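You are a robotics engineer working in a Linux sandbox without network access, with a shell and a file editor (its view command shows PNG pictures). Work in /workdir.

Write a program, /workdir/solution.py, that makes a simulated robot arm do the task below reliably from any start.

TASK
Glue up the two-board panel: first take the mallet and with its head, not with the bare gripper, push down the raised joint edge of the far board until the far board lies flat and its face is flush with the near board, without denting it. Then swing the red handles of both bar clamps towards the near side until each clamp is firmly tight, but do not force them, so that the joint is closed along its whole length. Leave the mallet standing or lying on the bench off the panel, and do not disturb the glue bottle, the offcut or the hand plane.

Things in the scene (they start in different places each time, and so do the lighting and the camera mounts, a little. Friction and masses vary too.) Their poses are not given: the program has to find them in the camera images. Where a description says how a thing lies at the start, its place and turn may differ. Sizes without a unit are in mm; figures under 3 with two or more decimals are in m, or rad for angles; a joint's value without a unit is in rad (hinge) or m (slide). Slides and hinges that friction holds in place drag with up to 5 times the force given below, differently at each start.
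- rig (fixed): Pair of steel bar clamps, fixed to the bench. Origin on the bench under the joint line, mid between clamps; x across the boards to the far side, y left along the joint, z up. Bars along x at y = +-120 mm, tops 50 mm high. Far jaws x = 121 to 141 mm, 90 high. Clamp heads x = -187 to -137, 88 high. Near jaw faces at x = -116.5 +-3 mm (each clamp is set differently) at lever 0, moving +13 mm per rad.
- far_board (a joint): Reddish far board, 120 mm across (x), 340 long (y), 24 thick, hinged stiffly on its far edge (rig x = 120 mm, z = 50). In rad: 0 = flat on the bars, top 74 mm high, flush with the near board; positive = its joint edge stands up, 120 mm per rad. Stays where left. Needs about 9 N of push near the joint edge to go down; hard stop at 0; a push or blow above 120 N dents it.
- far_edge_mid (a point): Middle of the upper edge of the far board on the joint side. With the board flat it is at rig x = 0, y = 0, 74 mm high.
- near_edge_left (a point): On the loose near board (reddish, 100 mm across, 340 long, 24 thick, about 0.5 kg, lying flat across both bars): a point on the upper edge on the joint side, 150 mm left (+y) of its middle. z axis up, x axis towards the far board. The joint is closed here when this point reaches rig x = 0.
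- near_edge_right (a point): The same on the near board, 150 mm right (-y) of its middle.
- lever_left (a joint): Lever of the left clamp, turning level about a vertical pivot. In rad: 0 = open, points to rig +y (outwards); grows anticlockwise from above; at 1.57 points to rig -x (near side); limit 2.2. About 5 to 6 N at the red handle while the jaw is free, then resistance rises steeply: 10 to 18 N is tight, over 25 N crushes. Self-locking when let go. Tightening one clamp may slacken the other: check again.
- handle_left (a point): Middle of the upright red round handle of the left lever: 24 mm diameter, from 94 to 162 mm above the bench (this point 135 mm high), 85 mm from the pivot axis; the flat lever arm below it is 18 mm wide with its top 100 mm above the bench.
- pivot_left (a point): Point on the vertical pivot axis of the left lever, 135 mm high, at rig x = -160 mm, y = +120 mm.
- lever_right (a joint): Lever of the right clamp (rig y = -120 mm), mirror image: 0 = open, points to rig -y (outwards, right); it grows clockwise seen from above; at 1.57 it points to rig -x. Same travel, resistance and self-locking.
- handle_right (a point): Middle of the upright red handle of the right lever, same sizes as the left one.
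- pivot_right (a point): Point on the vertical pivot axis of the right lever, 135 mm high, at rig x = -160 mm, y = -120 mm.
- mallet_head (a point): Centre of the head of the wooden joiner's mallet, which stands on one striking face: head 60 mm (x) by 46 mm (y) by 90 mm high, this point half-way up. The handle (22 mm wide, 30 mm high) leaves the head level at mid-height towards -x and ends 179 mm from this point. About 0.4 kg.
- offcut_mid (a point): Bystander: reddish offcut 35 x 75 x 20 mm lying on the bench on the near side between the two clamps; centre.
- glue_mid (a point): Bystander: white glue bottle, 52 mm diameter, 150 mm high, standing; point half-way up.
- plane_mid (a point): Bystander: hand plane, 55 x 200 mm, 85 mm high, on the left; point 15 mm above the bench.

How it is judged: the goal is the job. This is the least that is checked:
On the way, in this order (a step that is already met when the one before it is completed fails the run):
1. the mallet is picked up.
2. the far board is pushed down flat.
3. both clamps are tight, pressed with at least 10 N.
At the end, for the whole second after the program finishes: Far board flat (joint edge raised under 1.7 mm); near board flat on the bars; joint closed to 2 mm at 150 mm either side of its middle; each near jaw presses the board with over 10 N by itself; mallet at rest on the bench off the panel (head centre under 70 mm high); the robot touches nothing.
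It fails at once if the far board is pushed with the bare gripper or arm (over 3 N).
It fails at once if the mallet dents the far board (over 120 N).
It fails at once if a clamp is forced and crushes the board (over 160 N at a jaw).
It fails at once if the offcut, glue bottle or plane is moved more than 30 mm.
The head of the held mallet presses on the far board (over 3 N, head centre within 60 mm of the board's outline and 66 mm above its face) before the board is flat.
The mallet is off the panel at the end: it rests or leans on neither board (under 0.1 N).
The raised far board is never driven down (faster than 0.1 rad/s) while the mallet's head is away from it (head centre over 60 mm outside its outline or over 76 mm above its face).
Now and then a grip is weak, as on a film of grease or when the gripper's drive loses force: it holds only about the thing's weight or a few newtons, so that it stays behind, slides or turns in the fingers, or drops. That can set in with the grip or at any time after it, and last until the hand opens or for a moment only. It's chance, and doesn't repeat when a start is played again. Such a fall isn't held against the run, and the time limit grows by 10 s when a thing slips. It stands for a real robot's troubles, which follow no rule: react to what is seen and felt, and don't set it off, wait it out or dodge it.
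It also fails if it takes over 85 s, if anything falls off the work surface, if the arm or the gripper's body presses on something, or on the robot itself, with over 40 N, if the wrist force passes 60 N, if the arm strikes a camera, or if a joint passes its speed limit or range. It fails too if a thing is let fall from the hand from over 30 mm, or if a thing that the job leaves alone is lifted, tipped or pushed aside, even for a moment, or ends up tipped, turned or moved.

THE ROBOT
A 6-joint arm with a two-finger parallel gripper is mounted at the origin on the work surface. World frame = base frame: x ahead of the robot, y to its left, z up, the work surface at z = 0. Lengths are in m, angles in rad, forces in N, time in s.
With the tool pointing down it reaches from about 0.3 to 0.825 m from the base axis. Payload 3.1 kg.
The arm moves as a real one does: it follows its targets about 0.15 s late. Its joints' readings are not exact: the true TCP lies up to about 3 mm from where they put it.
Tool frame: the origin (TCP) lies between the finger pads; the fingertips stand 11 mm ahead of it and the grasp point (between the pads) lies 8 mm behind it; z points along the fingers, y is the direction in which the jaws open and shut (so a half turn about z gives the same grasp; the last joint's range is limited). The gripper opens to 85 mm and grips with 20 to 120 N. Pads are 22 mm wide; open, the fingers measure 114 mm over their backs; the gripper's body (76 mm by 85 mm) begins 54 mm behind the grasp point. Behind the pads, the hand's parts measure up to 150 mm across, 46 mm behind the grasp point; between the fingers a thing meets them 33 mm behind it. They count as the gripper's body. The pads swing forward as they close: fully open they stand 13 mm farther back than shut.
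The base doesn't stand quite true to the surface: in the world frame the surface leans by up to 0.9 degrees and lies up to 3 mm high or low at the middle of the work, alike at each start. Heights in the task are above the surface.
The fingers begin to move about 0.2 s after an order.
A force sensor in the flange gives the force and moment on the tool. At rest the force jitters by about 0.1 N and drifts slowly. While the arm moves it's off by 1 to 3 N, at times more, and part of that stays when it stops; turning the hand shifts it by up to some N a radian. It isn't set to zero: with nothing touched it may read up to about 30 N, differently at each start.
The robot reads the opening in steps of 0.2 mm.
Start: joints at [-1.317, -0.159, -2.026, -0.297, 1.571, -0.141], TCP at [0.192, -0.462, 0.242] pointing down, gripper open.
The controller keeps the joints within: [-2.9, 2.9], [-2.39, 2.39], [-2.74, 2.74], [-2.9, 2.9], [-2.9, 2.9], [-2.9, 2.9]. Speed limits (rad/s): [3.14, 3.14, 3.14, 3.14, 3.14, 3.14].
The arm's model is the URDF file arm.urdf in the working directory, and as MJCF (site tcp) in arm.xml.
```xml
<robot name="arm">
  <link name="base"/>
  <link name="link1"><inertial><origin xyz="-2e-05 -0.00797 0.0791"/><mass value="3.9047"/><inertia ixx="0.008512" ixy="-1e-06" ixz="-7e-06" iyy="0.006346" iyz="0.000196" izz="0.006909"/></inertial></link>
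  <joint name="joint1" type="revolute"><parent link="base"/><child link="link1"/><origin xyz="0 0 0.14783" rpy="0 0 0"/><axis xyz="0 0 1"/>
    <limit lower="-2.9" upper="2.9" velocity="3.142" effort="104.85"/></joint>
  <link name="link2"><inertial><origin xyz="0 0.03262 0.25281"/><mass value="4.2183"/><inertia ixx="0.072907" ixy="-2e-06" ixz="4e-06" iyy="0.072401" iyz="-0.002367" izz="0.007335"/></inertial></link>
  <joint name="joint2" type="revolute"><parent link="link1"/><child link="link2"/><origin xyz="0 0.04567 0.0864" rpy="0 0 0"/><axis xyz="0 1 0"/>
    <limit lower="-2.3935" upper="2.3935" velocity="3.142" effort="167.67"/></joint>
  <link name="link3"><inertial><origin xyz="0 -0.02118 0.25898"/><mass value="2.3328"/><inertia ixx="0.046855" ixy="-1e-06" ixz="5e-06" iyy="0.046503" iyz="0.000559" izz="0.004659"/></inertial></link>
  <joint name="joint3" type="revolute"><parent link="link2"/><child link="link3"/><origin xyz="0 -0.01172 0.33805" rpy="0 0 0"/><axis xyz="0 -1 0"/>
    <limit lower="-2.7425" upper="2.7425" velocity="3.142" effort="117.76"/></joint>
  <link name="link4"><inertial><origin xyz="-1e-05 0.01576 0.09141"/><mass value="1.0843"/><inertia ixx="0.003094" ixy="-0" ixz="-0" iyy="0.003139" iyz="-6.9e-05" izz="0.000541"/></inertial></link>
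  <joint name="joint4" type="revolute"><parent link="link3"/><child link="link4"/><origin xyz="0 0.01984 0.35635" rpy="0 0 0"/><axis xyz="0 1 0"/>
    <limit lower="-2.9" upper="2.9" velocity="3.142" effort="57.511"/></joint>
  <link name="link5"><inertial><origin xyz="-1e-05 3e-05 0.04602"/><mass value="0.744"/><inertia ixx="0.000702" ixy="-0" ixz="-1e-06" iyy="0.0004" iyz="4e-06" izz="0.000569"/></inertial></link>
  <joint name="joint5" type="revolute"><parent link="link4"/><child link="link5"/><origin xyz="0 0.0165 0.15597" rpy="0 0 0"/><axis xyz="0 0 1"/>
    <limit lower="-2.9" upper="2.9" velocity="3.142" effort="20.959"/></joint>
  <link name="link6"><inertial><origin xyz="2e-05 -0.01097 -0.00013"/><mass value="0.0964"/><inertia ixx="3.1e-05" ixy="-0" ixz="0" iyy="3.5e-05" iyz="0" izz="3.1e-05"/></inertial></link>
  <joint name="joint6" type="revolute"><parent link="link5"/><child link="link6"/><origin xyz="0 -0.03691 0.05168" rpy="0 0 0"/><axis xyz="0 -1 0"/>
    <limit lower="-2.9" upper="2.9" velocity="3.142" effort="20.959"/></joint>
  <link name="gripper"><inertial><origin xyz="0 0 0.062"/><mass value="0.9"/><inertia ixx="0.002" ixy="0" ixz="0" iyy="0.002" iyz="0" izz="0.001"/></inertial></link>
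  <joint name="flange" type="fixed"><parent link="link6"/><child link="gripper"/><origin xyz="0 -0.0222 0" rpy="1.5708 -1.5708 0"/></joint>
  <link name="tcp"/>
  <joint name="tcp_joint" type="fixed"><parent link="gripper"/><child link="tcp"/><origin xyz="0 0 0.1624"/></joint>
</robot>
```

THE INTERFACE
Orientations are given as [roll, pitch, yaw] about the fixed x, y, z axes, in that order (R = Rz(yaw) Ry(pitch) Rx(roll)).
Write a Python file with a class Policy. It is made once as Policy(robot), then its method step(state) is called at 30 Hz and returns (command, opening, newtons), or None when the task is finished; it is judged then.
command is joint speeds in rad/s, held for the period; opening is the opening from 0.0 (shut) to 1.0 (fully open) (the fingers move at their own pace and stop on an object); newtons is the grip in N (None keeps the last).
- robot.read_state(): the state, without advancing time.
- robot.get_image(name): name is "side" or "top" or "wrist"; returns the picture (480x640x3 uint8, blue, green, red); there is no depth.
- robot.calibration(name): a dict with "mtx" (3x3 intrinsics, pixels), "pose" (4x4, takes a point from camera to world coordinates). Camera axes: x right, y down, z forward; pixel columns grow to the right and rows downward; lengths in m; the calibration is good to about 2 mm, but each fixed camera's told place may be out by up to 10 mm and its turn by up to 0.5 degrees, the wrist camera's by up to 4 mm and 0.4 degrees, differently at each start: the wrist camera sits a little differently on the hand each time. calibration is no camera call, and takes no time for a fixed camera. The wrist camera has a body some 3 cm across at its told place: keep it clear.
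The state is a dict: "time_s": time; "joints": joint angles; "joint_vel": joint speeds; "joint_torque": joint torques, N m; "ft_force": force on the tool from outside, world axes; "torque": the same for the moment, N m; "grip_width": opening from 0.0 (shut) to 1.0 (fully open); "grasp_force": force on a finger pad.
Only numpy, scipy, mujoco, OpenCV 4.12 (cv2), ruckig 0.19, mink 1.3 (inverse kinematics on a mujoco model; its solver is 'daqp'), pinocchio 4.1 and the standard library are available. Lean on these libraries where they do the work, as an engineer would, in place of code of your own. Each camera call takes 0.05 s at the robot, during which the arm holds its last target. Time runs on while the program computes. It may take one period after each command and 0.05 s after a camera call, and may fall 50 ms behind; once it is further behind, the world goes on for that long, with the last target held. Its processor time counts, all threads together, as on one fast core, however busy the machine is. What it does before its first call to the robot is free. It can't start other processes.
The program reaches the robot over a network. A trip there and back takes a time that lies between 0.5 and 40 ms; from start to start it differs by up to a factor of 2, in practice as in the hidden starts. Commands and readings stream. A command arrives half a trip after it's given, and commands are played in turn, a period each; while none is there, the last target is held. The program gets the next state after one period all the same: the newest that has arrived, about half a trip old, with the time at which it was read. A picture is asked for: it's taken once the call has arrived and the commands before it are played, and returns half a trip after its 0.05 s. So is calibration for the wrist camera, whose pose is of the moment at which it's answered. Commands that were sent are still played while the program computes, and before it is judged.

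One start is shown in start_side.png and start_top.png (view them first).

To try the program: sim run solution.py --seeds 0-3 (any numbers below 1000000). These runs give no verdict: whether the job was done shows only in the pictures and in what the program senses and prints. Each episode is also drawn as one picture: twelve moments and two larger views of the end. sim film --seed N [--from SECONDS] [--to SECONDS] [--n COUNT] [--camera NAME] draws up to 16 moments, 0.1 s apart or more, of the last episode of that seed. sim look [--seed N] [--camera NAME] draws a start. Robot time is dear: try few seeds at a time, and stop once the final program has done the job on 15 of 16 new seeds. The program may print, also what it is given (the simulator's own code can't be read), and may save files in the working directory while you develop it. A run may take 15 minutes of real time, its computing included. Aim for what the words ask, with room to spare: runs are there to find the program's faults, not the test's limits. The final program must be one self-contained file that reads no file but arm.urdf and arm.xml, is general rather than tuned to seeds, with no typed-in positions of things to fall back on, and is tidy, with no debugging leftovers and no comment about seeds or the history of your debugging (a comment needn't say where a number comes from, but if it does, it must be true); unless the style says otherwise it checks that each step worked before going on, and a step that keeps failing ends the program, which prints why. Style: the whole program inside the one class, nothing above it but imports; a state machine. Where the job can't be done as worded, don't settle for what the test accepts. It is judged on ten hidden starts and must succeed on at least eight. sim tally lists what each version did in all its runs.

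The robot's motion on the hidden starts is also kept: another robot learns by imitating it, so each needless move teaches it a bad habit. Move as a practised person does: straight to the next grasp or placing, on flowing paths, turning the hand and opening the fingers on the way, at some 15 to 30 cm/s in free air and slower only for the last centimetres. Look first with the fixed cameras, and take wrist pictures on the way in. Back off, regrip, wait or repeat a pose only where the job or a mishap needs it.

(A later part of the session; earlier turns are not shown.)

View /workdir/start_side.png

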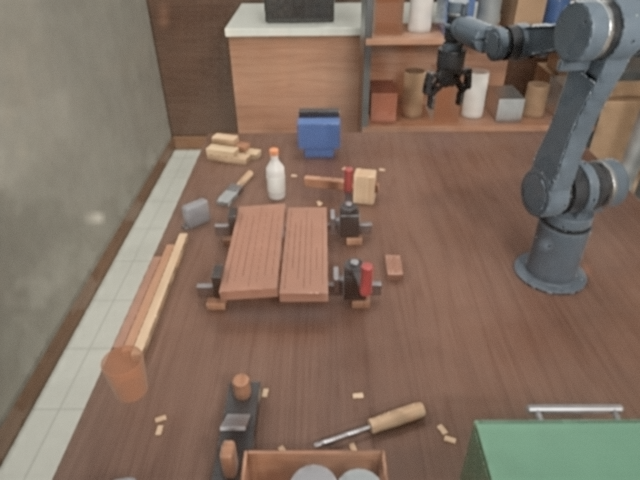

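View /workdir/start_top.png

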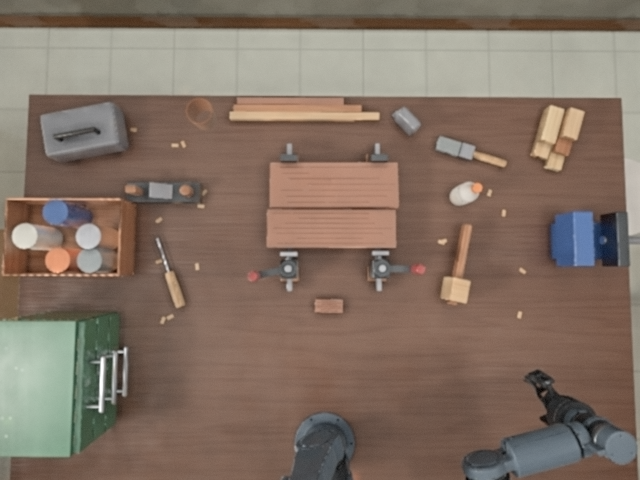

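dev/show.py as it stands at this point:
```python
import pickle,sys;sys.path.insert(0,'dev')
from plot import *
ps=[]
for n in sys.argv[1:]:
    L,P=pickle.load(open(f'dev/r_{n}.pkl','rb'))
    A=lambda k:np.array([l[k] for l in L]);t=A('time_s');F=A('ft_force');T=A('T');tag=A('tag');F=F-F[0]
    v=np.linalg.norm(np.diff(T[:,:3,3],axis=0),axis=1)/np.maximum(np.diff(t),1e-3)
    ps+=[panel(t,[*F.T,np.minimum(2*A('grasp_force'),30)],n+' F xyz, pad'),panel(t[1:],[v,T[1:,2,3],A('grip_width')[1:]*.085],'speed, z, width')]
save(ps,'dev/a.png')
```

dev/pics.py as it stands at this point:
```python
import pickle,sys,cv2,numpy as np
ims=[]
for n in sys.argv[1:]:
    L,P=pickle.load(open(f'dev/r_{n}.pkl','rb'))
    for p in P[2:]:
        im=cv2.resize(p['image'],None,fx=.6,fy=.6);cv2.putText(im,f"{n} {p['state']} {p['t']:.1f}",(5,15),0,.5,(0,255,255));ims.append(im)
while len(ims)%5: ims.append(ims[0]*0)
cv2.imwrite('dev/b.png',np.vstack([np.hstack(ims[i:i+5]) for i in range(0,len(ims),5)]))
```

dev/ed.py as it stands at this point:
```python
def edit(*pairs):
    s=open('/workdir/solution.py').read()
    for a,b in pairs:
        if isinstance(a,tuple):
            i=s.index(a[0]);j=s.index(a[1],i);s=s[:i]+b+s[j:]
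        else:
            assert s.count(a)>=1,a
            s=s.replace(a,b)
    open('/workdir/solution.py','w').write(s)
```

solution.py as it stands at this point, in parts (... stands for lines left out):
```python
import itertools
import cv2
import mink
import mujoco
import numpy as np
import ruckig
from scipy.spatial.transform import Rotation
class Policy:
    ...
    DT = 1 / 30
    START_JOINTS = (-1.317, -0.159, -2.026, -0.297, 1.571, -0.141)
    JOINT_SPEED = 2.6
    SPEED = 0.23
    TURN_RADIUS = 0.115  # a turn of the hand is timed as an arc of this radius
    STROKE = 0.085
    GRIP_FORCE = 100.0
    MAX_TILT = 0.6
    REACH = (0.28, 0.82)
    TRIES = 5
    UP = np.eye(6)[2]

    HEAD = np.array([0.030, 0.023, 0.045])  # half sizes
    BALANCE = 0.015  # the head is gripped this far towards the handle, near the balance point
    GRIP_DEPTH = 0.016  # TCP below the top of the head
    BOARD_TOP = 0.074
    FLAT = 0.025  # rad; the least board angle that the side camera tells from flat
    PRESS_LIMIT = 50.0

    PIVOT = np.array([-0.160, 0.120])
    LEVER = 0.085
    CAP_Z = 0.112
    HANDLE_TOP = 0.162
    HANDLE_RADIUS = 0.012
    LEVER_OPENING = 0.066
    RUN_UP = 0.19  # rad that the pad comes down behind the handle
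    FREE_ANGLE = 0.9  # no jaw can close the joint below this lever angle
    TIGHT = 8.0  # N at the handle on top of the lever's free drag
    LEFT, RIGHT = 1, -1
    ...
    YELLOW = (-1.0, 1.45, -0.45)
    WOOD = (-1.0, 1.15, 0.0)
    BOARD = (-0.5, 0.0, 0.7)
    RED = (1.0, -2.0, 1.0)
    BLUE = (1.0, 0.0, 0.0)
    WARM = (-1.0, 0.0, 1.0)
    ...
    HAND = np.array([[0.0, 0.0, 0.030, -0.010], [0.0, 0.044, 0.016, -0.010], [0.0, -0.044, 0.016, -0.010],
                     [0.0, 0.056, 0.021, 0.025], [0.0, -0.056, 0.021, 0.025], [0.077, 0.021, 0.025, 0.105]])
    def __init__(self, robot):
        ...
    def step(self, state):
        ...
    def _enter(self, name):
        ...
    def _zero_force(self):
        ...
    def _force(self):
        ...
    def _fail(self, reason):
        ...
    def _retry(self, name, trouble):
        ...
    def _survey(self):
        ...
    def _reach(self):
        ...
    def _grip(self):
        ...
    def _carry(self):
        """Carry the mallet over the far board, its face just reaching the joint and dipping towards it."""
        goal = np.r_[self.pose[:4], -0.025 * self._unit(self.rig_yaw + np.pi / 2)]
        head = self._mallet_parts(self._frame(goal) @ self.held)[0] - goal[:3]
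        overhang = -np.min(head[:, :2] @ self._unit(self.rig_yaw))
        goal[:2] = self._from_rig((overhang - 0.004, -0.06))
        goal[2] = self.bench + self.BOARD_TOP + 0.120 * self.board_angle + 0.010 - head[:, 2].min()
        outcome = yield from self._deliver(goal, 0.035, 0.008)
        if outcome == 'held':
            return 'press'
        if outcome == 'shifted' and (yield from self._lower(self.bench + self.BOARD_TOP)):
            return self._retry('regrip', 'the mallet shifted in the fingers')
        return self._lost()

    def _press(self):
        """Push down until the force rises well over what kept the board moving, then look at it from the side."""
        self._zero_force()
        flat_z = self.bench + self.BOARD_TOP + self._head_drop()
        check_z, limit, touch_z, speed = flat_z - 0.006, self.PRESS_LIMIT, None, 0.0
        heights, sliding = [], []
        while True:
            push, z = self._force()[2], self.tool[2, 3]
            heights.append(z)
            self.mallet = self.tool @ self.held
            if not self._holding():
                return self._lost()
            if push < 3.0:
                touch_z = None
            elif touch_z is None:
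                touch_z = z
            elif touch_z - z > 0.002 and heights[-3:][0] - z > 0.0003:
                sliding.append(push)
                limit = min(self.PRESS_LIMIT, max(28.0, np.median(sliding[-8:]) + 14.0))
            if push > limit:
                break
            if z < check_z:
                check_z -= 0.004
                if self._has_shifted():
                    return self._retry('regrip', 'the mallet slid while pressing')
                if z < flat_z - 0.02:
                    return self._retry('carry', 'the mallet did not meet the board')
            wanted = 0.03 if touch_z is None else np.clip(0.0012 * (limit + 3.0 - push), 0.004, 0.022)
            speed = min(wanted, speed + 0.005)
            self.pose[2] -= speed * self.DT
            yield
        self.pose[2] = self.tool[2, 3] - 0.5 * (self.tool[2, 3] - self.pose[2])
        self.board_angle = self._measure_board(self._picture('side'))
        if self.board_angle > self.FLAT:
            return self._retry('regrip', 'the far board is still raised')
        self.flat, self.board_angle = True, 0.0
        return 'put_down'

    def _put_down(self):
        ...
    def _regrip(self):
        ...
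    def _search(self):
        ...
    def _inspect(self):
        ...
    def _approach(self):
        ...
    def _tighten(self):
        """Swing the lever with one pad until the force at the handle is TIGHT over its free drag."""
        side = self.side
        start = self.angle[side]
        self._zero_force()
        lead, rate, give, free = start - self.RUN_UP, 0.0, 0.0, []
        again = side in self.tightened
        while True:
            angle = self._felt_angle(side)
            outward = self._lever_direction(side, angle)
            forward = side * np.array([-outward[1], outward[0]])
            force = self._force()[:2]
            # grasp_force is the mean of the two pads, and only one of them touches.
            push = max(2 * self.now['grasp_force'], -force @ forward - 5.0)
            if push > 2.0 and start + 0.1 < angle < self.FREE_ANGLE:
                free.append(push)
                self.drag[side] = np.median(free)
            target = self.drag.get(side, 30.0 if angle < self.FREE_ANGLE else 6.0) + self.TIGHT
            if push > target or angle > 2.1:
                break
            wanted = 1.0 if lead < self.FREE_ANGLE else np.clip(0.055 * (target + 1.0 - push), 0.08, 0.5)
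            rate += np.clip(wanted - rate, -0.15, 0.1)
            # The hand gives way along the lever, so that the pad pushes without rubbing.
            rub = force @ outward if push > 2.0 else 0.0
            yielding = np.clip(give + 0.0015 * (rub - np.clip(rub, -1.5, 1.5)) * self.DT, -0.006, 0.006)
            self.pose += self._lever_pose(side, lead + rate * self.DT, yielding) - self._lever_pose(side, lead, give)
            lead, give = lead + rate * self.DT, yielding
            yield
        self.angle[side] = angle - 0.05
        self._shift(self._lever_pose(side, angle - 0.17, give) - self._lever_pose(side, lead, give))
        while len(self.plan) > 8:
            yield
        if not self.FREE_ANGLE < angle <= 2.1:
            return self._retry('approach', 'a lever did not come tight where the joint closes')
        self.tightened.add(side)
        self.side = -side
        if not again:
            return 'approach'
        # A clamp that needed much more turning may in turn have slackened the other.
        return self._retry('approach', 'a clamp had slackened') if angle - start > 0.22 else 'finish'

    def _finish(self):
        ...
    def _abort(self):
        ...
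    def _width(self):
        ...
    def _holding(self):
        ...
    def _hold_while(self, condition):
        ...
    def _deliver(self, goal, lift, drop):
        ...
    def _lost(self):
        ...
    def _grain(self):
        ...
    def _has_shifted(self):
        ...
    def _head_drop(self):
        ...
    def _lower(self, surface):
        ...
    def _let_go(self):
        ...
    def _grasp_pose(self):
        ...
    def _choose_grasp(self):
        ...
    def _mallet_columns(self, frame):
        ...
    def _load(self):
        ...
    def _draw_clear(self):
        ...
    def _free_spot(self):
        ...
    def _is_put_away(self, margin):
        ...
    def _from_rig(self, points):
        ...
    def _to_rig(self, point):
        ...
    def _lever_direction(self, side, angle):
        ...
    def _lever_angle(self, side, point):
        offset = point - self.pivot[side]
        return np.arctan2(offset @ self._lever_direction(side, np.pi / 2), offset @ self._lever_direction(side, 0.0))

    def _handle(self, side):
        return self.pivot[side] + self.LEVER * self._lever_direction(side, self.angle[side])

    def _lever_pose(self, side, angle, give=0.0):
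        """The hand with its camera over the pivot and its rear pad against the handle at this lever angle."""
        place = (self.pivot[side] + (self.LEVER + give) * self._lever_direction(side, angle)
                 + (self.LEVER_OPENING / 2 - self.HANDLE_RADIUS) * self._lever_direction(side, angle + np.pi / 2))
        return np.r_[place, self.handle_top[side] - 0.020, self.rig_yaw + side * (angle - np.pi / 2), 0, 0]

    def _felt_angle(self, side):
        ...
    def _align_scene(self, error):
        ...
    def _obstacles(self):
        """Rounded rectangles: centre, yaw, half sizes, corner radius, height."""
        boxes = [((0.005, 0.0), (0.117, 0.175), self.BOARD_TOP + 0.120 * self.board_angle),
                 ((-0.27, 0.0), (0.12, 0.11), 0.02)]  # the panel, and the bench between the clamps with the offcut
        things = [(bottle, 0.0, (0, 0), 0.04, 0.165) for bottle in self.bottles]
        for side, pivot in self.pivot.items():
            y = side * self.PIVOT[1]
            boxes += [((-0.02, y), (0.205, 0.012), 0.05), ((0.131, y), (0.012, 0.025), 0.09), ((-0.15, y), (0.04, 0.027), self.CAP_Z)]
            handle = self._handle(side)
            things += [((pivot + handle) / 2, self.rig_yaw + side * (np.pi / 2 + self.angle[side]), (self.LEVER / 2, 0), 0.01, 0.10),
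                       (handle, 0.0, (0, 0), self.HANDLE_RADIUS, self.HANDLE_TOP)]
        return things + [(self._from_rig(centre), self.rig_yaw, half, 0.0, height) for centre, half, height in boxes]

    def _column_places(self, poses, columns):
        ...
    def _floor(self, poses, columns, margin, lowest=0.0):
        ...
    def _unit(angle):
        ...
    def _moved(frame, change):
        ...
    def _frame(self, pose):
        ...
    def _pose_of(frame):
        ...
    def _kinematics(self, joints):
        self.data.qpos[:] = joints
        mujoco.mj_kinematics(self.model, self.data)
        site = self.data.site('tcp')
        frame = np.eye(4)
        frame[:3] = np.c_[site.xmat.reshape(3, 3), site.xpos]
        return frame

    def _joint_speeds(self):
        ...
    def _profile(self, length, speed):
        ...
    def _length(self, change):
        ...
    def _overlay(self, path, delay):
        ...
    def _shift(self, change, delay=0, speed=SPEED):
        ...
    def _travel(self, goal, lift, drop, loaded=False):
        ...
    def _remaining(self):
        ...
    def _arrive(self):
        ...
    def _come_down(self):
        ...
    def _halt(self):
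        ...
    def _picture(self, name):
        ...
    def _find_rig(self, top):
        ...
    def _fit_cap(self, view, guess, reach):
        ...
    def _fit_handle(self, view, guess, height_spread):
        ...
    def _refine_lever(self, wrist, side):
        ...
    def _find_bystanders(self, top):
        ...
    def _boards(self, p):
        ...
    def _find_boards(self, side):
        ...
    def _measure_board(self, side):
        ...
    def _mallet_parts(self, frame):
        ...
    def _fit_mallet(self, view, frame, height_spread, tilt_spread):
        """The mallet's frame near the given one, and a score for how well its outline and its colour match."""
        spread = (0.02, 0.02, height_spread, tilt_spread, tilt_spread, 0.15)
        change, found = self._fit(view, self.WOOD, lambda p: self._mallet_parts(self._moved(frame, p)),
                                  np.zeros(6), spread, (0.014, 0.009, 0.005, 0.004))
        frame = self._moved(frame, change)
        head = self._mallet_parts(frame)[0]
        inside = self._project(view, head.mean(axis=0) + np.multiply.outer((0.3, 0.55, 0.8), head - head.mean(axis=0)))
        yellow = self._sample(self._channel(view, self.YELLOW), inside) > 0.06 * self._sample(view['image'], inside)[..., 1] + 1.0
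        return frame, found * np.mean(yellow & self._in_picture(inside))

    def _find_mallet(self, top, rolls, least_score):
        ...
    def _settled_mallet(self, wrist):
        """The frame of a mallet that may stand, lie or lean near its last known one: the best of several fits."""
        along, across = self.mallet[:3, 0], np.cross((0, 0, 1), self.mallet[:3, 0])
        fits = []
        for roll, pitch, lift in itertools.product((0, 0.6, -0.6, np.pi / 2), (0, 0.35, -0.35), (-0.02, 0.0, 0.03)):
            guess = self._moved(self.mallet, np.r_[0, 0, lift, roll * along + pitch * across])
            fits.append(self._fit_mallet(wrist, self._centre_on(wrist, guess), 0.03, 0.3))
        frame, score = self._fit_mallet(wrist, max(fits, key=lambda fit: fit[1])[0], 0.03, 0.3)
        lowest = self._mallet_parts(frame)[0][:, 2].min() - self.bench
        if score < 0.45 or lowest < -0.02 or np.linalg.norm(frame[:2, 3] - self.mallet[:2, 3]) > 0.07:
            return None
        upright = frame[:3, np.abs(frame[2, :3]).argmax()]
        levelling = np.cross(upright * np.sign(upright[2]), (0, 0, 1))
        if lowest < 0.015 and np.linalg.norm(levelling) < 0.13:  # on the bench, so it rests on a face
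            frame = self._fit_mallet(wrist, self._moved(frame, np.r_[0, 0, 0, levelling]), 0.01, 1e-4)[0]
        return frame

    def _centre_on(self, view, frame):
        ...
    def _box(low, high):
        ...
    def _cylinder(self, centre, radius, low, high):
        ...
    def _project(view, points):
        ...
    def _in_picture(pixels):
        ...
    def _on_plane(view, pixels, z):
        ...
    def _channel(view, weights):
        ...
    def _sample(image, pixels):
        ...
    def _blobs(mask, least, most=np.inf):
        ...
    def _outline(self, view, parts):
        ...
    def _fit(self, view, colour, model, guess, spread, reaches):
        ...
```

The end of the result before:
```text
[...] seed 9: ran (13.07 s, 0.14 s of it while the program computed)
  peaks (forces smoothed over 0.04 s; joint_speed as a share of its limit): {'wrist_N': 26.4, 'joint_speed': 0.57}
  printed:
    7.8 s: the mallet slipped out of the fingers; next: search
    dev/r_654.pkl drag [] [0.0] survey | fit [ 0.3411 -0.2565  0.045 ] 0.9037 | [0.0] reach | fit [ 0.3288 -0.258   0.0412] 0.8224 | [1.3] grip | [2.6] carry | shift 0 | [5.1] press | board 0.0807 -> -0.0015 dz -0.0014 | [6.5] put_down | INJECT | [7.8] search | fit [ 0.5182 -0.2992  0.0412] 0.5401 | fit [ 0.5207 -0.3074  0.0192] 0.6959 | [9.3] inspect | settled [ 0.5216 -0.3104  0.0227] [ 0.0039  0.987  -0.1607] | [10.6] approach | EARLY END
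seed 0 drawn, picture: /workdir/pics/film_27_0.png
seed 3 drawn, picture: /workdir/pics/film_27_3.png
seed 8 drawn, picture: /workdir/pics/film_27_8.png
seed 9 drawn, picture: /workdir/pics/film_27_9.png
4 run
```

```bash
cd /workdir; python3 dev/show.py 066 187 600; python3 dev/pics.py 066 654
```

View /workdir/dev/a.png

View /workdir/dev/b.png

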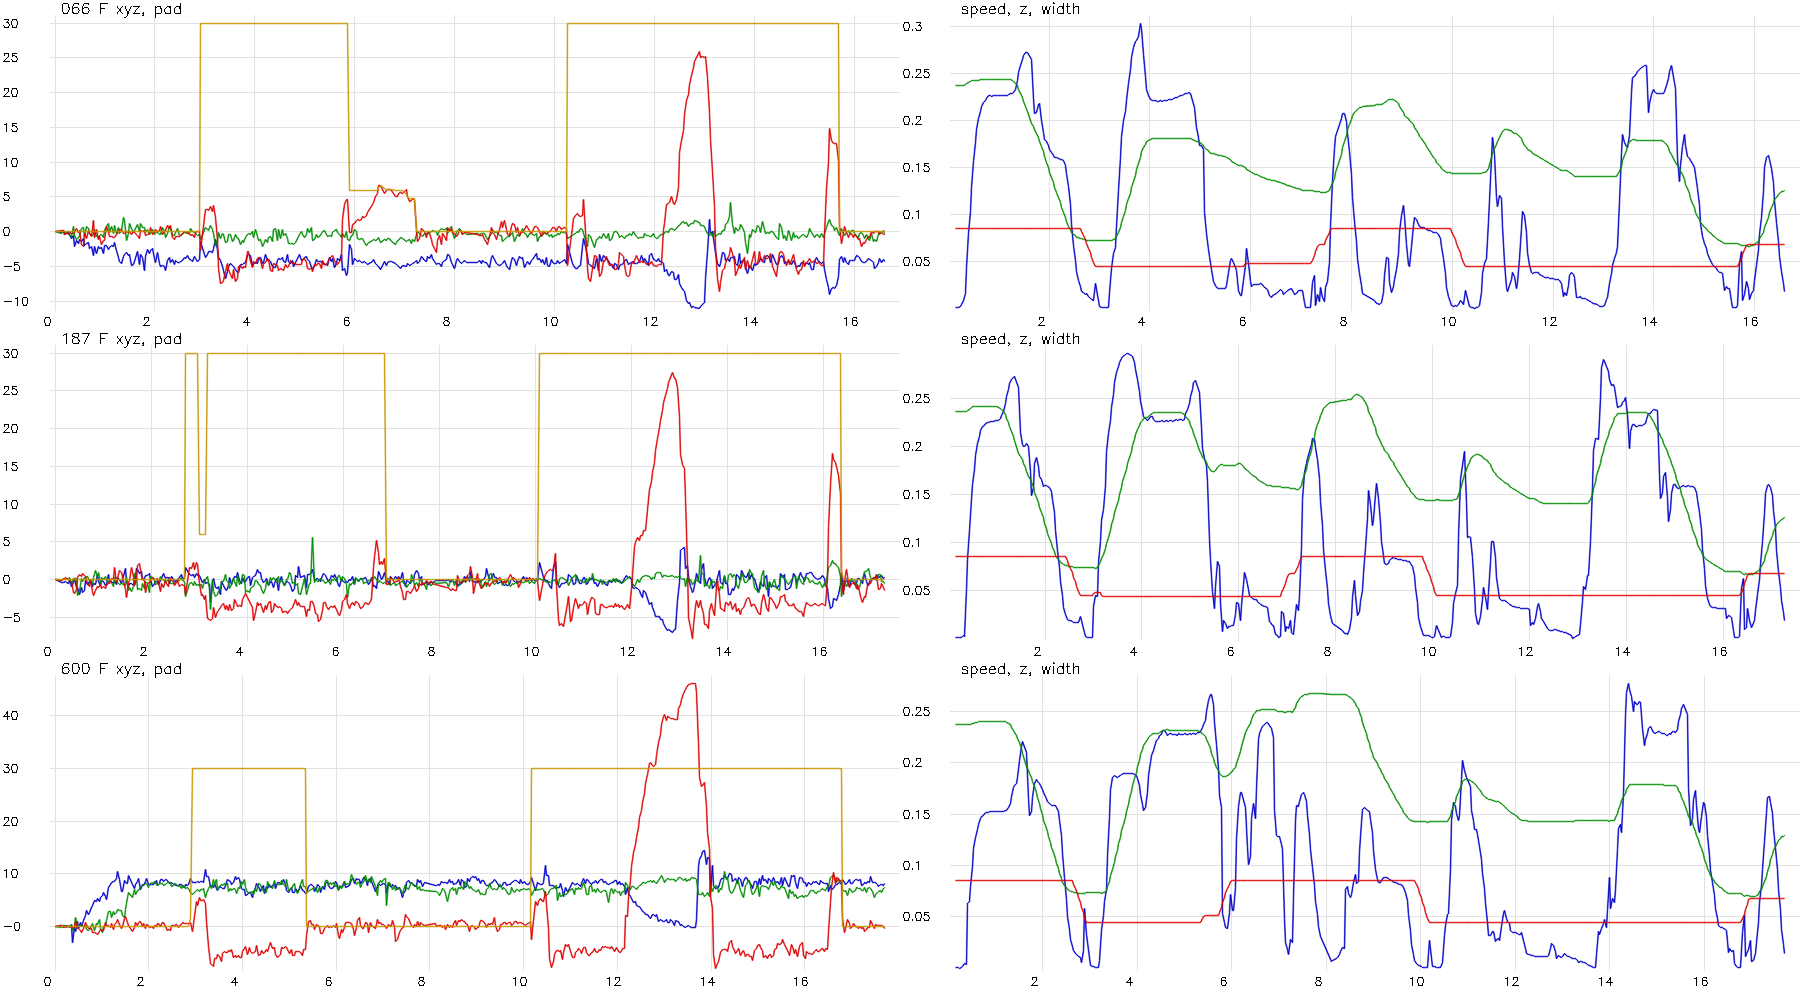

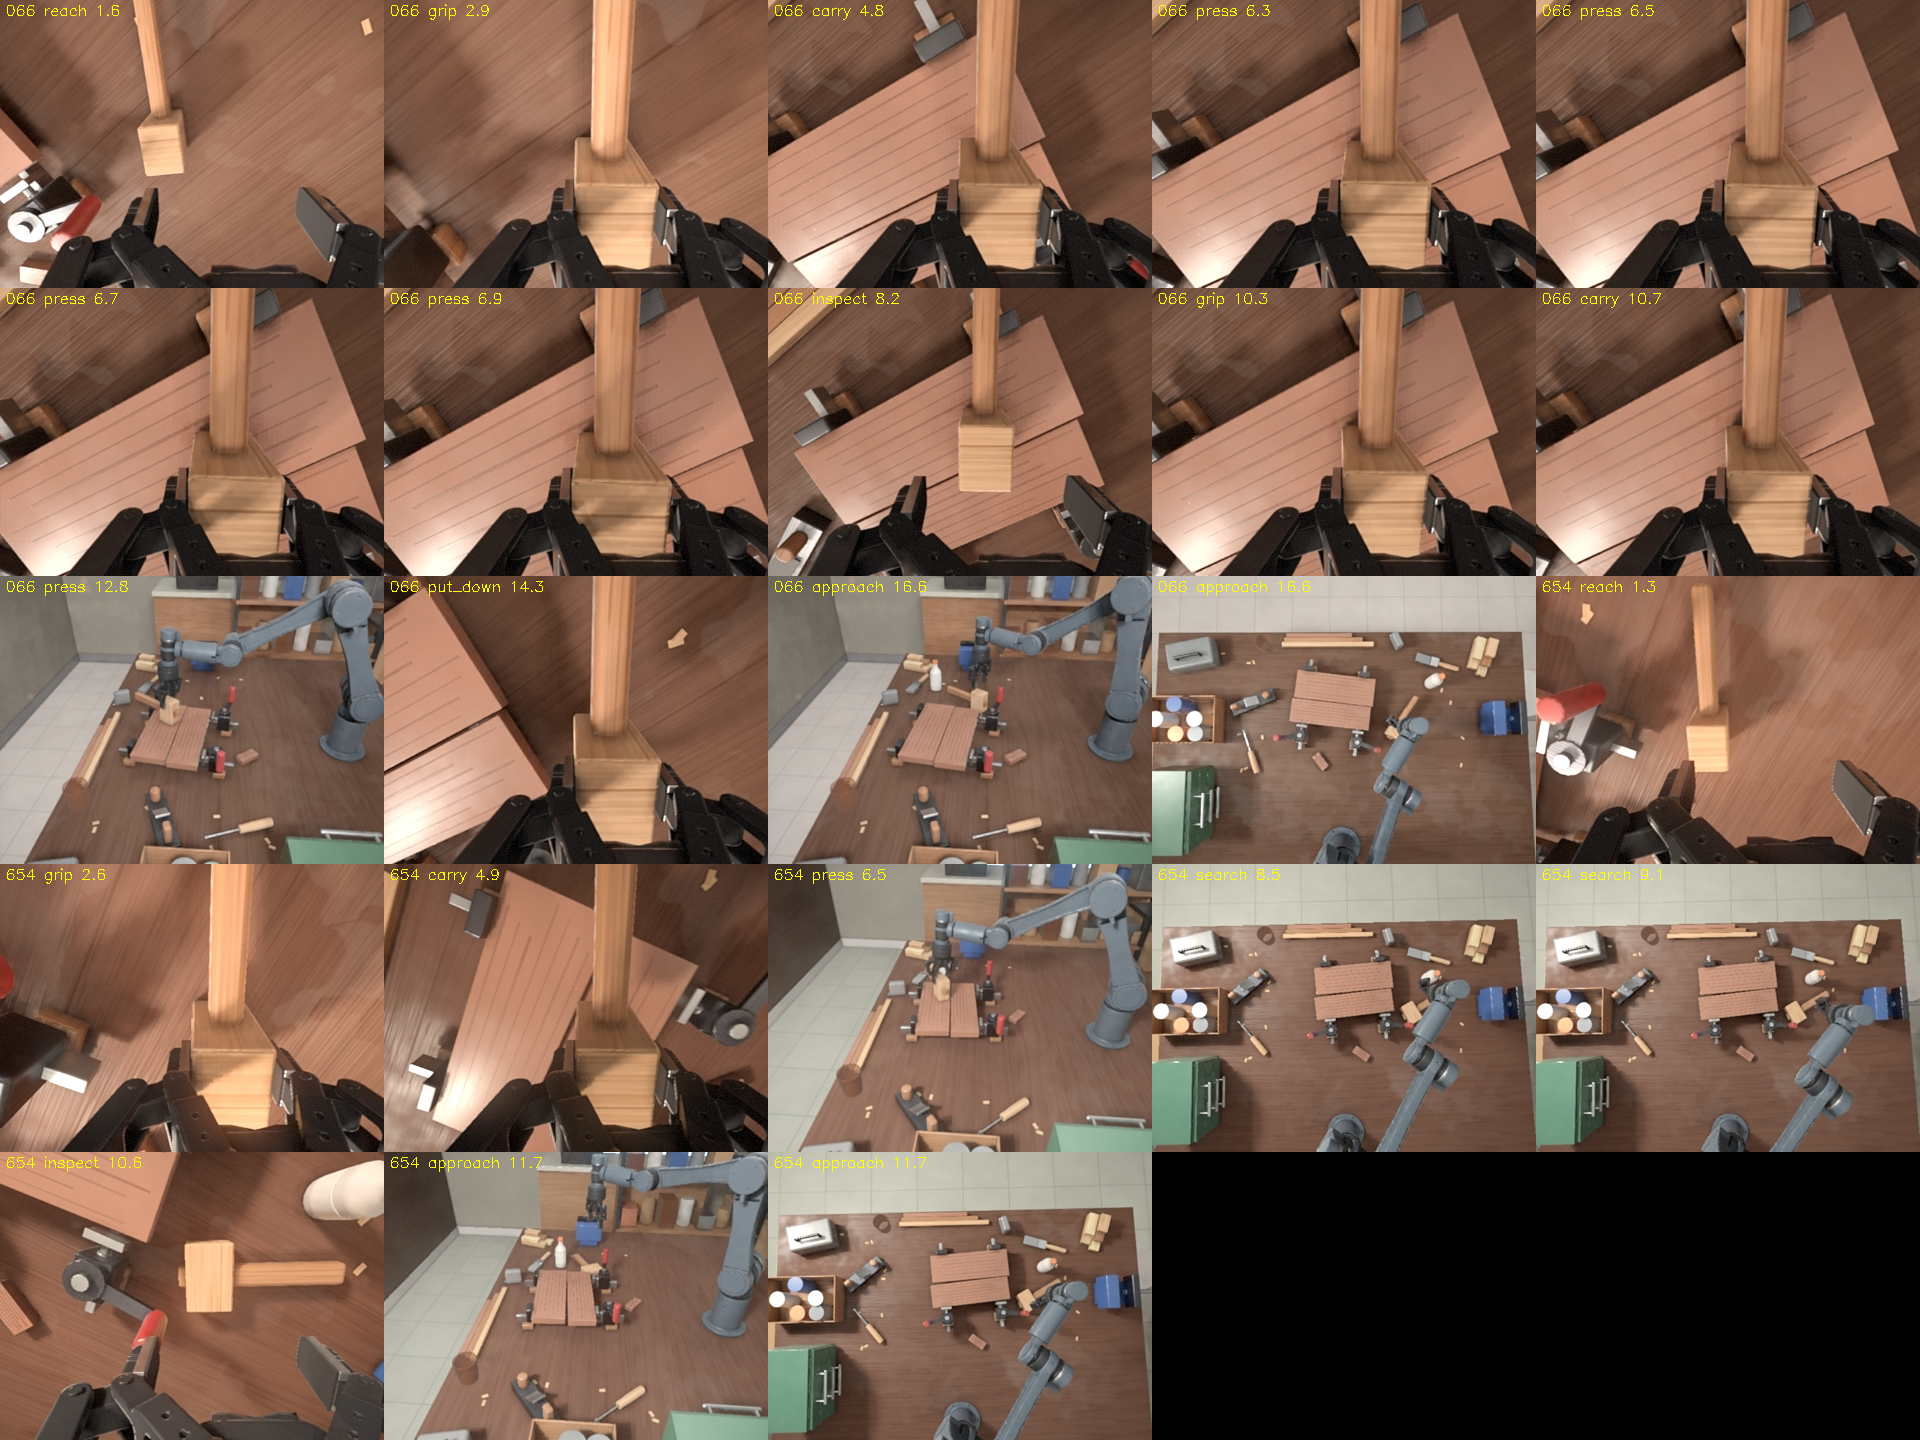

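```bash
cd /workdir; python3 - <<'E'
import sys;sys.path.insert(0,'dev')
from ed import edit
edit(
("PRESS_LIMIT = 50.0","PRESS_LIMIT = 52.0"),
(("        self._zero_force()\n        flat_z","        self.board_angle = self._measure"),'''        self._zero_force()
        flat_z = self.bench + self.BOARD_TOP + self._head_drop()
        raised = max(0.004, self.FAR_WIDTH * self.board_angle)
        limit, touch_z, speed, heights, sliding = self.PRESS_LIMIT, None, 0.0, [], []
        while True:
            push, z = self._force()[2], self.tool[2, 3]
            heights.append(z)
            if touch_z is None or push < 1.5:
                touch_z = z if push > 3.0 else None
            travel = 0.0 if touch_z is None else touch_z - z
            if travel > raised / 2 and heights[-3:][0] - z > 0.0003:
                sliding.append(push)
                limit = np.clip(np.median(sliding[-8:]) + 14.0, 28.0, self.PRESS_LIMIT)
            if push > limit:
                break
            self.mallet = self.tool @ self.held
            if not self._holding():
                return self._lost()
            if z < flat_z - (0.007 if travel > raised + 0.005 else 0.016):
                return self._retry('regrip', 'the mallet slid in the fingers while pressing')
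            wanted = 0.03 if touch_z is None else np.clip(0.0012 * (limit + 3.0 - push), 0.004, 0.022)
            speed = min(wanted, speed + 0.005)
            self.pose[2] -= speed * self.DT
            yield
        self.pose[2] = (self.pose[2] + z) / 2
'''),
("0.120 * self.board_angle","self.FAR_WIDTH * self.board_angle"),
("    BOARD_TOP = 0.074\n","    BOARD_TOP = 0.074\n    FAR_WIDTH = 0.120\n"),
("outcome = yield from self._deliver(goal, 0.035, 0.008)","outcome = yield from self._deliver(goal, np.clip(np.linalg.norm(goal[:2] - self.pose[:2]), 0.01, 0.035), 0.008)"),
("start - self.RUN_UP, 0.0, 0.0, []","start - self.RUN_UP, 0.0, np.zeros(2), []"),
("force = self._force()[:2]","force = self._force()"),("-force @ forward - 5.0","-force[:2] @ forward - 5.0"),
("gives way along the lever, so","gives way along the lever and along the handle, so"),
("rub = force @ outward if push > 2.0 else 0.0","rub = np.array([force[:2] @ outward, force[2]]) * (push > 2.0)"),
("def _lever_pose(self, side, angle, give=0.0):","def _lever_pose(self, side, angle, give=(0.0, 0.0)):"),
("(self.LEVER + give)","(self.LEVER + give[0])"),("self.handle_top[side] - 0.020,","self.handle_top[side] - 0.020 + give[1],"),
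(("        upright = frame[:3, np.abs","        return frame\n\n    def _centre_on"),'''        # One picture measures tilt poorly, so a small tilt is taken to mean that the head rests on a face.
        upright = frame[:3, np.abs(frame[2, :3]).argmax()]
        tilt = np.cross(upright * np.sign(upright[2]), (0, 0, 1))
        roll = (tilt @ frame[:3, 0]) * frame[:3, 0]
        pitch = tilt - roll
        levelling = roll * (np.linalg.norm(roll) < 0.3) + pitch * (lowest < 0.015 and np.linalg.norm(pitch) < 0.13)
        return self._fit_mallet(wrist, self._moved(frame, np.r_[0, 0, 0, levelling]), 0.01, 1e-4)[0]
'''),
("1e-4)[0]\n        return frame\n","1e-4)[0]\n"),
)
E
sed -n 1,420p solution.py; awk 'length>125{print FILENAME": "FNR": "length}' solution.py
```

```text
import itertools

import cv2
import mink
import mujoco
import numpy as np
import ruckig
from scipy.spatial.transform import Rotation


class Policy:
    """Glue up a two-board panel: push the far board flat with the mallet, then tighten both clamps.

    A state machine. Each state is a generator that yields once per control period and returns the
    name of the next state, or None to end the program:

        survey -> reach -> grip -> carry -> press -> put_down -> (approach -> tighten) x 3 -> finish

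    A mallet that shifts in the fingers leads to regrip, one that falls to search; both go on to inspect.
    A hand pose is [x, y, z, yaw, tilt about x, tilt about y], with the tool pointing down at no tilt.
    """

    DT = 1 / 30
    START_JOINTS = (-1.317, -0.159, -2.026, -0.297, 1.571, -0.141)
    JOINT_SPEED = 2.6
    SPEED = 0.23
    TURN_RADIUS = 0.115  # a turn of the hand is timed as an arc of this radius
    STROKE = 0.085
    GRIP_FORCE = 100.0
    MAX_TILT = 0.6
    REACH = (0.28, 0.82)
    TRIES = 5
    UP = np.eye(6)[2]

    HEAD = np.array([0.030, 0.023, 0.045])  # half sizes
    BALANCE = 0.015  # the head is gripped this far towards the handle, near the balance point
    GRIP_DEPTH = 0.016  # TCP below the top of the head
    BOARD_TOP = 0.074
    FAR_WIDTH = 0.120
    FLAT = 0.025  # rad; the least board angle that the side camera tells from flat
    PRESS_LIMIT = 52.0

    PIVOT = np.array([-0.160, 0.120])
    LEVER = 0.085
    CAP_Z = 0.112
    HANDLE_TOP = 0.162
    HANDLE_RADIUS = 0.012
    LEVER_OPENING = 0.066
    RUN_UP = 0.19  # rad that the pad comes down behind the handle
    FREE_ANGLE = 0.9  # no jaw can close the joint below this lever angle
    TIGHT = 8.0  # N at the handle on top of the lever's free drag
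    LEFT, RIGHT = 1, -1

    # Weights of blue, green and red that make a thing stand out from what is around it.
    YELLOW = (-1.0, 1.45, -0.45)
    WOOD = (-1.0, 1.15, 0.0)
    BOARD = (-0.5, 0.0, 0.7)
    RED = (1.0, -2.0, 1.0)
    BLUE = (1.0, 0.0, 0.0)
    WARM = (-1.0, 0.0, 1.0)

    # The hand as upright columns: x, y (yaw frame), radius, and bottom above the TCP.
    HAND = np.array([[0.0, 0.0, 0.030, -0.010], [0.0, 0.044, 0.016, -0.010], [0.0, -0.044, 0.016, -0.010],
                     [0.0, 0.056, 0.021, 0.025], [0.0, -0.056, 0.021, 0.025], [0.077, 0.021, 0.025, 0.105]])

    def __init__(self, robot):
        self.robot = robot
        self.model = mujoco.MjModel.from_xml_path('arm.xml')
        self.data = mujoco.MjData(self.model)
        self.arm = mink.Configuration(self.model, np.array(self.START_JOINTS))
        self.tcp_task = mink.FrameTask('tcp', 'site', position_cost=1.0, orientation_cost=1.0)
        self.limits = [mink.ConfigurationLimit(self.model)]
        self.home = self._pose_of(self._kinematics(self.START_JOINTS))
        self.pose = self.home.copy()
        self.plan = np.zeros((0, 6))  # pose increments still to be played, one per period
        self.opening = 1.0
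        self.forces = []
        self.tries = {}
        self.bench = 0.0
        self.flat = False
        self.aligned = False
        self.empty_for = 0
        self.side = self.RIGHT
        self.drag = {}
        self.tightened = set()
        self.states = {
            'survey': self._survey, 'reach': self._reach, 'grip': self._grip, 'carry': self._carry,
            'press': self._press, 'put_down': self._put_down, 'regrip': self._regrip, 'search': self._search,
            'inspect': self._inspect, 'approach': self._approach, 'tighten': self._tighten,
            'finish': self._finish, 'abort': self._abort}
        self._enter('survey')

    def step(self, state):
        self.now = state
        self.tool = self._kinematics(state['joints'])
        self.forces = self.forces[-8:] + [state['ft_force'] @ self.tool[:3, :3]]
        self.empty_for = self.empty_for + 1 if state['grasp_force'] < 0.2 else 0
        while True:
            try:
                next(self.running)
                return self._joint_speeds(), self.opening, self.GRIP_FORCE
            except StopIteration as ended:
                if ended.value is None:
                    return None
                self._enter(ended.value)

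    def _enter(self, name):
        self.state = name
        self.running = self.states[name]()

    def _zero_force(self):
        self.bias = np.median(self.forces, axis=0)

    def _force(self):
        """The force on the tool since it was zeroed, in world axes; the sensor's bias turns with the hand."""
        return self.tool[:3, :3] @ (np.median(self.forces[-3:], axis=0) - self.bias)

    def _fail(self, reason):
        self.reason = reason
        return 'abort'

    def _retry(self, name, trouble):
        """Go to state name after a mishap, unless that mishap keeps happening."""
        self.tries[trouble] = self.tries.get(trouble, 0) + 1
        if self.tries[trouble] >= self.TRIES:
            return self._fail(f'{trouble} ({self.TRIES} times)')
        print(f"{self.now['time_s']:.1f} s: {trouble}; next: {name}")
        return name

    # ---------------------------------------------------------------- states

    def _survey(self):
        """Find the rig, the mallet and the bystanders with the fixed cameras."""
        self.cameras = {name: dict(self.robot.calibration(name)) for name in ('top', 'side', 'wrist')}
        self.cameras['wrist']['pose'] = np.linalg.inv(self.tool) @ self.cameras['wrist']['pose']
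        top = self._picture('top')
        self.mallet = self._find_mallet(top, [0.0], 0.4)
        if not self._find_rig(top) or self.mallet is None:
            yield
            return self._retry('survey', 'cannot see the clamps or the mallet')
        self._find_bystanders(top)
        self._find_boards(self._picture('side'))
        return 'reach'

    def _reach(self):
        """Bring the open hand down over the head, correcting the aim by a wrist picture on the way."""
        self._choose_grasp()
        goal = self._grasp_pose()
        self._travel(goal, 0.0, 0.08)
        while self._remaining() > 0.03:
            yield
        wrist = self._picture('wrist')
        mallet, score = self._fit_mallet(wrist, self._centre_on(wrist, self.mallet), 0.006, 1e-4)
        if score < 0.35:
            return self._retry('search', 'the wrist camera does not see the mallet')
        self._align_scene(mallet[:3, 3] - self.mallet[:3, 3])
        self.mallet = mallet
        self._shift(self._grasp_pose() - goal)
        return 'grip'

    def _grip(self):
        """Close on the head and check the width and the force of the grip."""
        if not (yield from self._come_down()):
            return self._retry('regrip', 'a finger landed on something beside the head')
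        self.opening = 0.0
        for _ in range(30):
            yield
            if self.now['grasp_force'] > 0.6 * self.GRIP_FORCE:
                break
        self.held = np.linalg.inv(self._frame(self._grasp_pose())) @ self.mallet
        if abs(self._width() - self.grasp_width) > 0.006 or self.now['grasp_force'] < 0.3 * self.GRIP_FORCE:
            return self._retry('regrip', 'no firm grip on the mallet')
        self.grain = self._grain()
        return 'put_down' if self.flat else 'carry'

    def _carry(self):
        """Carry the mallet over the far board, its face just reaching the joint and dipping towards it."""
        goal = np.r_[self.pose[:4], -0.025 * self._unit(self.rig_yaw + np.pi / 2)]
        head = self._mallet_parts(self._frame(goal) @ self.held)[0] - goal[:3]
        overhang = -np.min(head[:, :2] @ self._unit(self.rig_yaw))
        goal[:2] = self._from_rig((overhang - 0.004, -0.06))
        goal[2] = self.bench + self.BOARD_TOP + self.FAR_WIDTH * self.board_angle + 0.010 - head[:, 2].min()
        outcome = yield from self._deliver(goal, np.clip(np.linalg.norm(goal[:2] - self.pose[:2]), 0.01, 0.035), 0.008)
        if outcome == 'held':
            return 'press'
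        if outcome == 'shifted' and (yield from self._lower(self.bench + self.BOARD_TOP)):
            return self._retry('regrip', 'the mallet shifted in the fingers')
        return self._lost()

    def _press(self):
        """Push down until the force rises well over what kept the board moving, then look at it from the side."""
        self._zero_force()
        flat_z = self.bench + self.BOARD_TOP + self._head_drop()
        raised = max(0.004, self.FAR_WIDTH * self.board_angle)
        limit, touch_z, speed, heights, sliding = self.PRESS_LIMIT, None, 0.0, [], []
        while True:
            push, z = self._force()[2], self.tool[2, 3]
            heights.append(z)
            if touch_z is None or push < 1.5:
                touch_z = z if push > 3.0 else None
            travel = 0.0 if touch_z is None else touch_z - z
            if travel > raised / 2 and heights[-3:][0] - z > 0.0003:
                sliding.append(push)
                limit = np.clip(np.median(sliding[-8:]) + 14.0, 28.0, self.PRESS_LIMIT)
            if push > limit:
                break
            self.mallet = self.tool @ self.held
            if not self._holding():
                return self._lost()
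            if z < flat_z - (0.007 if travel > raised + 0.005 else 0.016):
                return self._retry('regrip', 'the mallet slid in the fingers while pressing')
            wanted = 0.03 if touch_z is None else np.clip(0.0012 * (limit + 3.0 - push), 0.004, 0.022)
            speed = min(wanted, speed + 0.005)
            self.pose[2] -= speed * self.DT
            yield
        self.pose[2] = (self.pose[2] + z) / 2
        self.board_angle = self._measure_board(self._picture('side'))
        if self.board_angle > self.FLAT:
            return self._retry('regrip', 'the far board is still raised')
        self.flat, self.board_angle = True, 0.0
        return 'put_down'

    def _put_down(self):
        """Stand the mallet on the nearest free piece of bench and let go."""
        spot = self._free_spot()
        if spot is None:
            return self._fail('there is no free place for the mallet')
        goal = np.r_[spot, self.bench + self._head_drop() + 0.008, self.pose[3], 0, 0]
        outcome = yield from self._deliver(goal, 0.025, 0.02)
        if outcome == 'lost' or not (yield from self._lower(self.bench)):
            return self._lost()
        if outcome == 'shifted' or abs(self.tool[2, 3] - self._head_drop() - self.bench) > 0.01:
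            return self._retry('regrip', 'the mallet may not stand as planned')
        yield from self._let_go()
        return 'approach'

    def _regrip(self):
        """Let go of a mallet that something carries, and rise to where the wrist camera sees all of it."""
        yield from self._halt()
        if self.opening == 0.0 and self._holding():
            self.pose[2] = self.tool[2, 3]
            yield from self._let_go()
        self.opening = 1.0
        self._shift(max(0.0, self.mallet[2, 3] + 0.12 - self.pose[2]) * self.UP)
        return 'inspect'

    def _search(self):
        """Find a fallen mallet with the top camera, drawing the arm out of its view, and move over it."""
        yield from self._halt()
        self.opening = 1.0
        self._travel(np.r_[self.home[:3], self.pose[3], 0, 0], 0.05, 0.0)
        for tick in itertools.count(1):
            yield
            if tick % 15 and len(self.plan):
                continue
            mallet = self._find_mallet(self._picture('top'), [0.0, np.pi / 2], 0.6 if len(self.plan) else 0.3)
            if mallet is not None:
                break
            if not len(self.plan):
                return self._retry('search', 'cannot find the mallet')
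        yield from self._halt()
        self.mallet = mallet
        if not self.aligned:
            return 'reach'
        if self.flat and self._is_put_away(0.02):
            return 'approach'
        self._choose_grasp()
        self._travel(np.r_[mallet[:2, 3], max(mallet[2, 3] + 0.15, 0.2), self._grasp_pose()[3], 0, 0], 0.0, 0.0)
        return 'inspect'

    def _inspect(self):
        """See from close by how the mallet has come to rest, and go down to take it afresh."""
        yield from self._arrive()
        mallet = self._settled_mallet(self._picture('wrist'))
        if mallet is None:
            return self._retry('search', 'cannot make out how the mallet lies')
        self.mallet = mallet
        if self.flat and self._is_put_away(0.008):
            return 'approach'
        self._choose_grasp()
        goal = self._grasp_pose()
        above = goal - np.r_[0.05 * self._frame(goal)[:3, 2], 0, 0, 0]
        self._travel(above, 0.0, 0.0)
        self._shift(goal - above, delay=max(0, len(self.plan) - 6), speed=0.08)
        return 'grip'

    def _approach(self):
        """Lower the open fingers around a red handle, one pad just behind it."""
        side = self.side
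        self.opening = self.LEVER_OPENING / self.STROKE
        goal = self._lever_pose(side, self.angle[side] - self.RUN_UP)
        self._travel(goal, 0.035, 0.045)
        while self._remaining() > 0.008:
            yield
        if not self._refine_lever(self._picture('wrist'), side):
            yield from self._halt()
            return self._retry('approach', 'the wrist camera does not see the red handle')
        self._shift(self._lever_pose(side, self.angle[side] - self.RUN_UP) - goal)
        if not (yield from self._come_down()):
            return self._retry('approach', 'a finger landed on the red handle')
        return 'tighten'

    def _tighten(self):
        """Swing the lever with one pad until the force at the handle is TIGHT over its free drag."""
        side = self.side
        start = self.angle[side]
        self._zero_force()
        lead, rate, give, free = start - self.RUN_UP, 0.0, np.zeros(2), []
        again = side in self.tightened
        while True:
            angle = self._felt_angle(side)
            outward = self._lever_direction(side, angle)
            forward = side * np.array([-outward[1], outward[0]])
            force = self._force()
            # grasp_force is the mean of the two pads, and only one of them touches.
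            push = max(2 * self.now['grasp_force'], -force[:2] @ forward - 5.0)
            if push > 2.0 and start + 0.1 < angle < self.FREE_ANGLE:
                free.append(push)
                self.drag[side] = np.median(free)
            target = self.drag.get(side, 30.0 if angle < self.FREE_ANGLE else 6.0) + self.TIGHT
            if push > target or angle > 2.1:
                break
            wanted = 1.0 if lead < self.FREE_ANGLE else np.clip(0.055 * (target + 1.0 - push), 0.08, 0.5)
            rate += np.clip(wanted - rate, -0.15, 0.1)
            # The hand gives way along the lever and along the handle, so that the pad pushes without rubbing.
            rub = np.array([force[:2] @ outward, force[2]]) * (push > 2.0)
            yielding = np.clip(give + 0.0015 * (rub - np.clip(rub, -1.5, 1.5)) * self.DT, -0.006, 0.006)
            self.pose += self._lever_pose(side, lead + rate * self.DT, yielding) - self._lever_pose(side, lead, give)
            lead, give = lead + rate * self.DT, yielding
            yield
        self.angle[side] = angle - 0.05
        self._shift(self._lever_pose(side, angle - 0.17, give) - self._lever_pose(side, lead, give))
        while len(self.plan) > 8:
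            yield
        if not self.FREE_ANGLE < angle <= 2.1:
            return self._retry('approach', 'a lever did not come tight where the joint closes')
        self.tightened.add(side)
        self.side = -side
        if not again:
            return 'approach'
        # A clamp that needed much more turning may in turn have slackened the other.
        return self._retry('approach', 'a clamp had slackened') if angle - start > 0.22 else 'finish'

    def _finish(self):
        self._shift(0.05 * self.UP)
        yield from self._arrive()
        print('done: the far board is flat and both clamps are tight')

    def _abort(self):
        yield from self._halt()
        print('giving up:', self.reason)

    # ---------------------------------------------------------------- holding the mallet

    def _width(self):
        return self.now['grip_width'] * self.STROKE

    def _holding(self):
        return self.empty_for < 5 and self._width() > self.grasp_width - 0.010

    def _hold_while(self, condition):
        """Let the plan play while the condition lasts; False as soon as the mallet has left the fingers."""
        while condition():
            if not self._holding():
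                return False
            yield
        return True

    def _deliver(self, goal, lift, drop):
        """Carry the mallet to goal; it ends up 'held', 'shifted' (the hand then stops higher) or 'lost'."""
        self._draw_clear()
        self._travel(goal, lift, drop, loaded=True)
        if not (yield from self._hold_while(lambda: self._remaining() > 0.02)):
            return 'lost'
        shifted = self._has_shifted()
        if shifted:
            self._shift(0.02 * self.UP)
        if not (yield from self._hold_while(lambda: len(self.plan) > 5)):
            return 'lost'
        return 'shifted' if shifted else 'held'

    def _lost(self):
        self.opening = 1.0
        left_behind = np.linalg.norm(self.tool[:3, 3] - self.mallet[:3, 3]) < 0.11
        return self._retry('regrip' if left_behind else 'search', 'the mallet slipped out of the fingers')

    def _grain(self):
        """The fine pattern of a wrist picture, with the lighting taken out."""
        green = self.robot.get_image('wrist')[..., 1].astype(np.float32) + 10.0
        return np.log(cv2.GaussianBlur(green, (0, 0), 1.2) / cv2.blur(green, (21, 21)))

    def _has_shifted(self):
        """Whether the top or the side of the head has moved in the wrist picture since it was gripped."""
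        grain = self._grain()
        spots = np.array([(0.012, 0.0, -self.GRIP_DEPTH), (0.015, 0.0, 0.012)])
        for u, v in self._project(self.cameras['wrist'], spots).astype(int):
            match = cv2.matchTemplate(grain[v - 70:v + 70, u - 36:u + 36], self.grain[v - 35:v + 35, u - 30:u + 30], cv2.TM_CCOEFF_NORMED)
            if match[29:42].max() < max(0.25, match.max() - 0.12):
                return True
        return False

    def _head_drop(self):
        """How far the head reaches below the TCP."""
        return self._mallet_parts(self.held)[0][:, 2].max()

    def _lower(self, surface):
        """Lower the held mallet until something carries it; False if it falls out first."""
        self._zero_force()
        lowest, speed = surface + self._head_drop() - 0.015, 0.0
        while self._force()[2] < 5.0 and self.tool[2, 3] > lowest:
            self.mallet = self.tool @ self.held
            if not self._holding():
                return False
            speed = min(0.03, speed + 0.005)
            self.pose[2] -= speed * self.DT
            yield
        self.plan = self.plan[:0]
        self.pose[2] = self.tool[2, 3] - 0.001
        return True

solution.py: 397: 138
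solution.py: 546: 134
solution.py: 548: 133
solution.py: 607: 132
solution.py: 766: 127
solution.py: 792: 130
```

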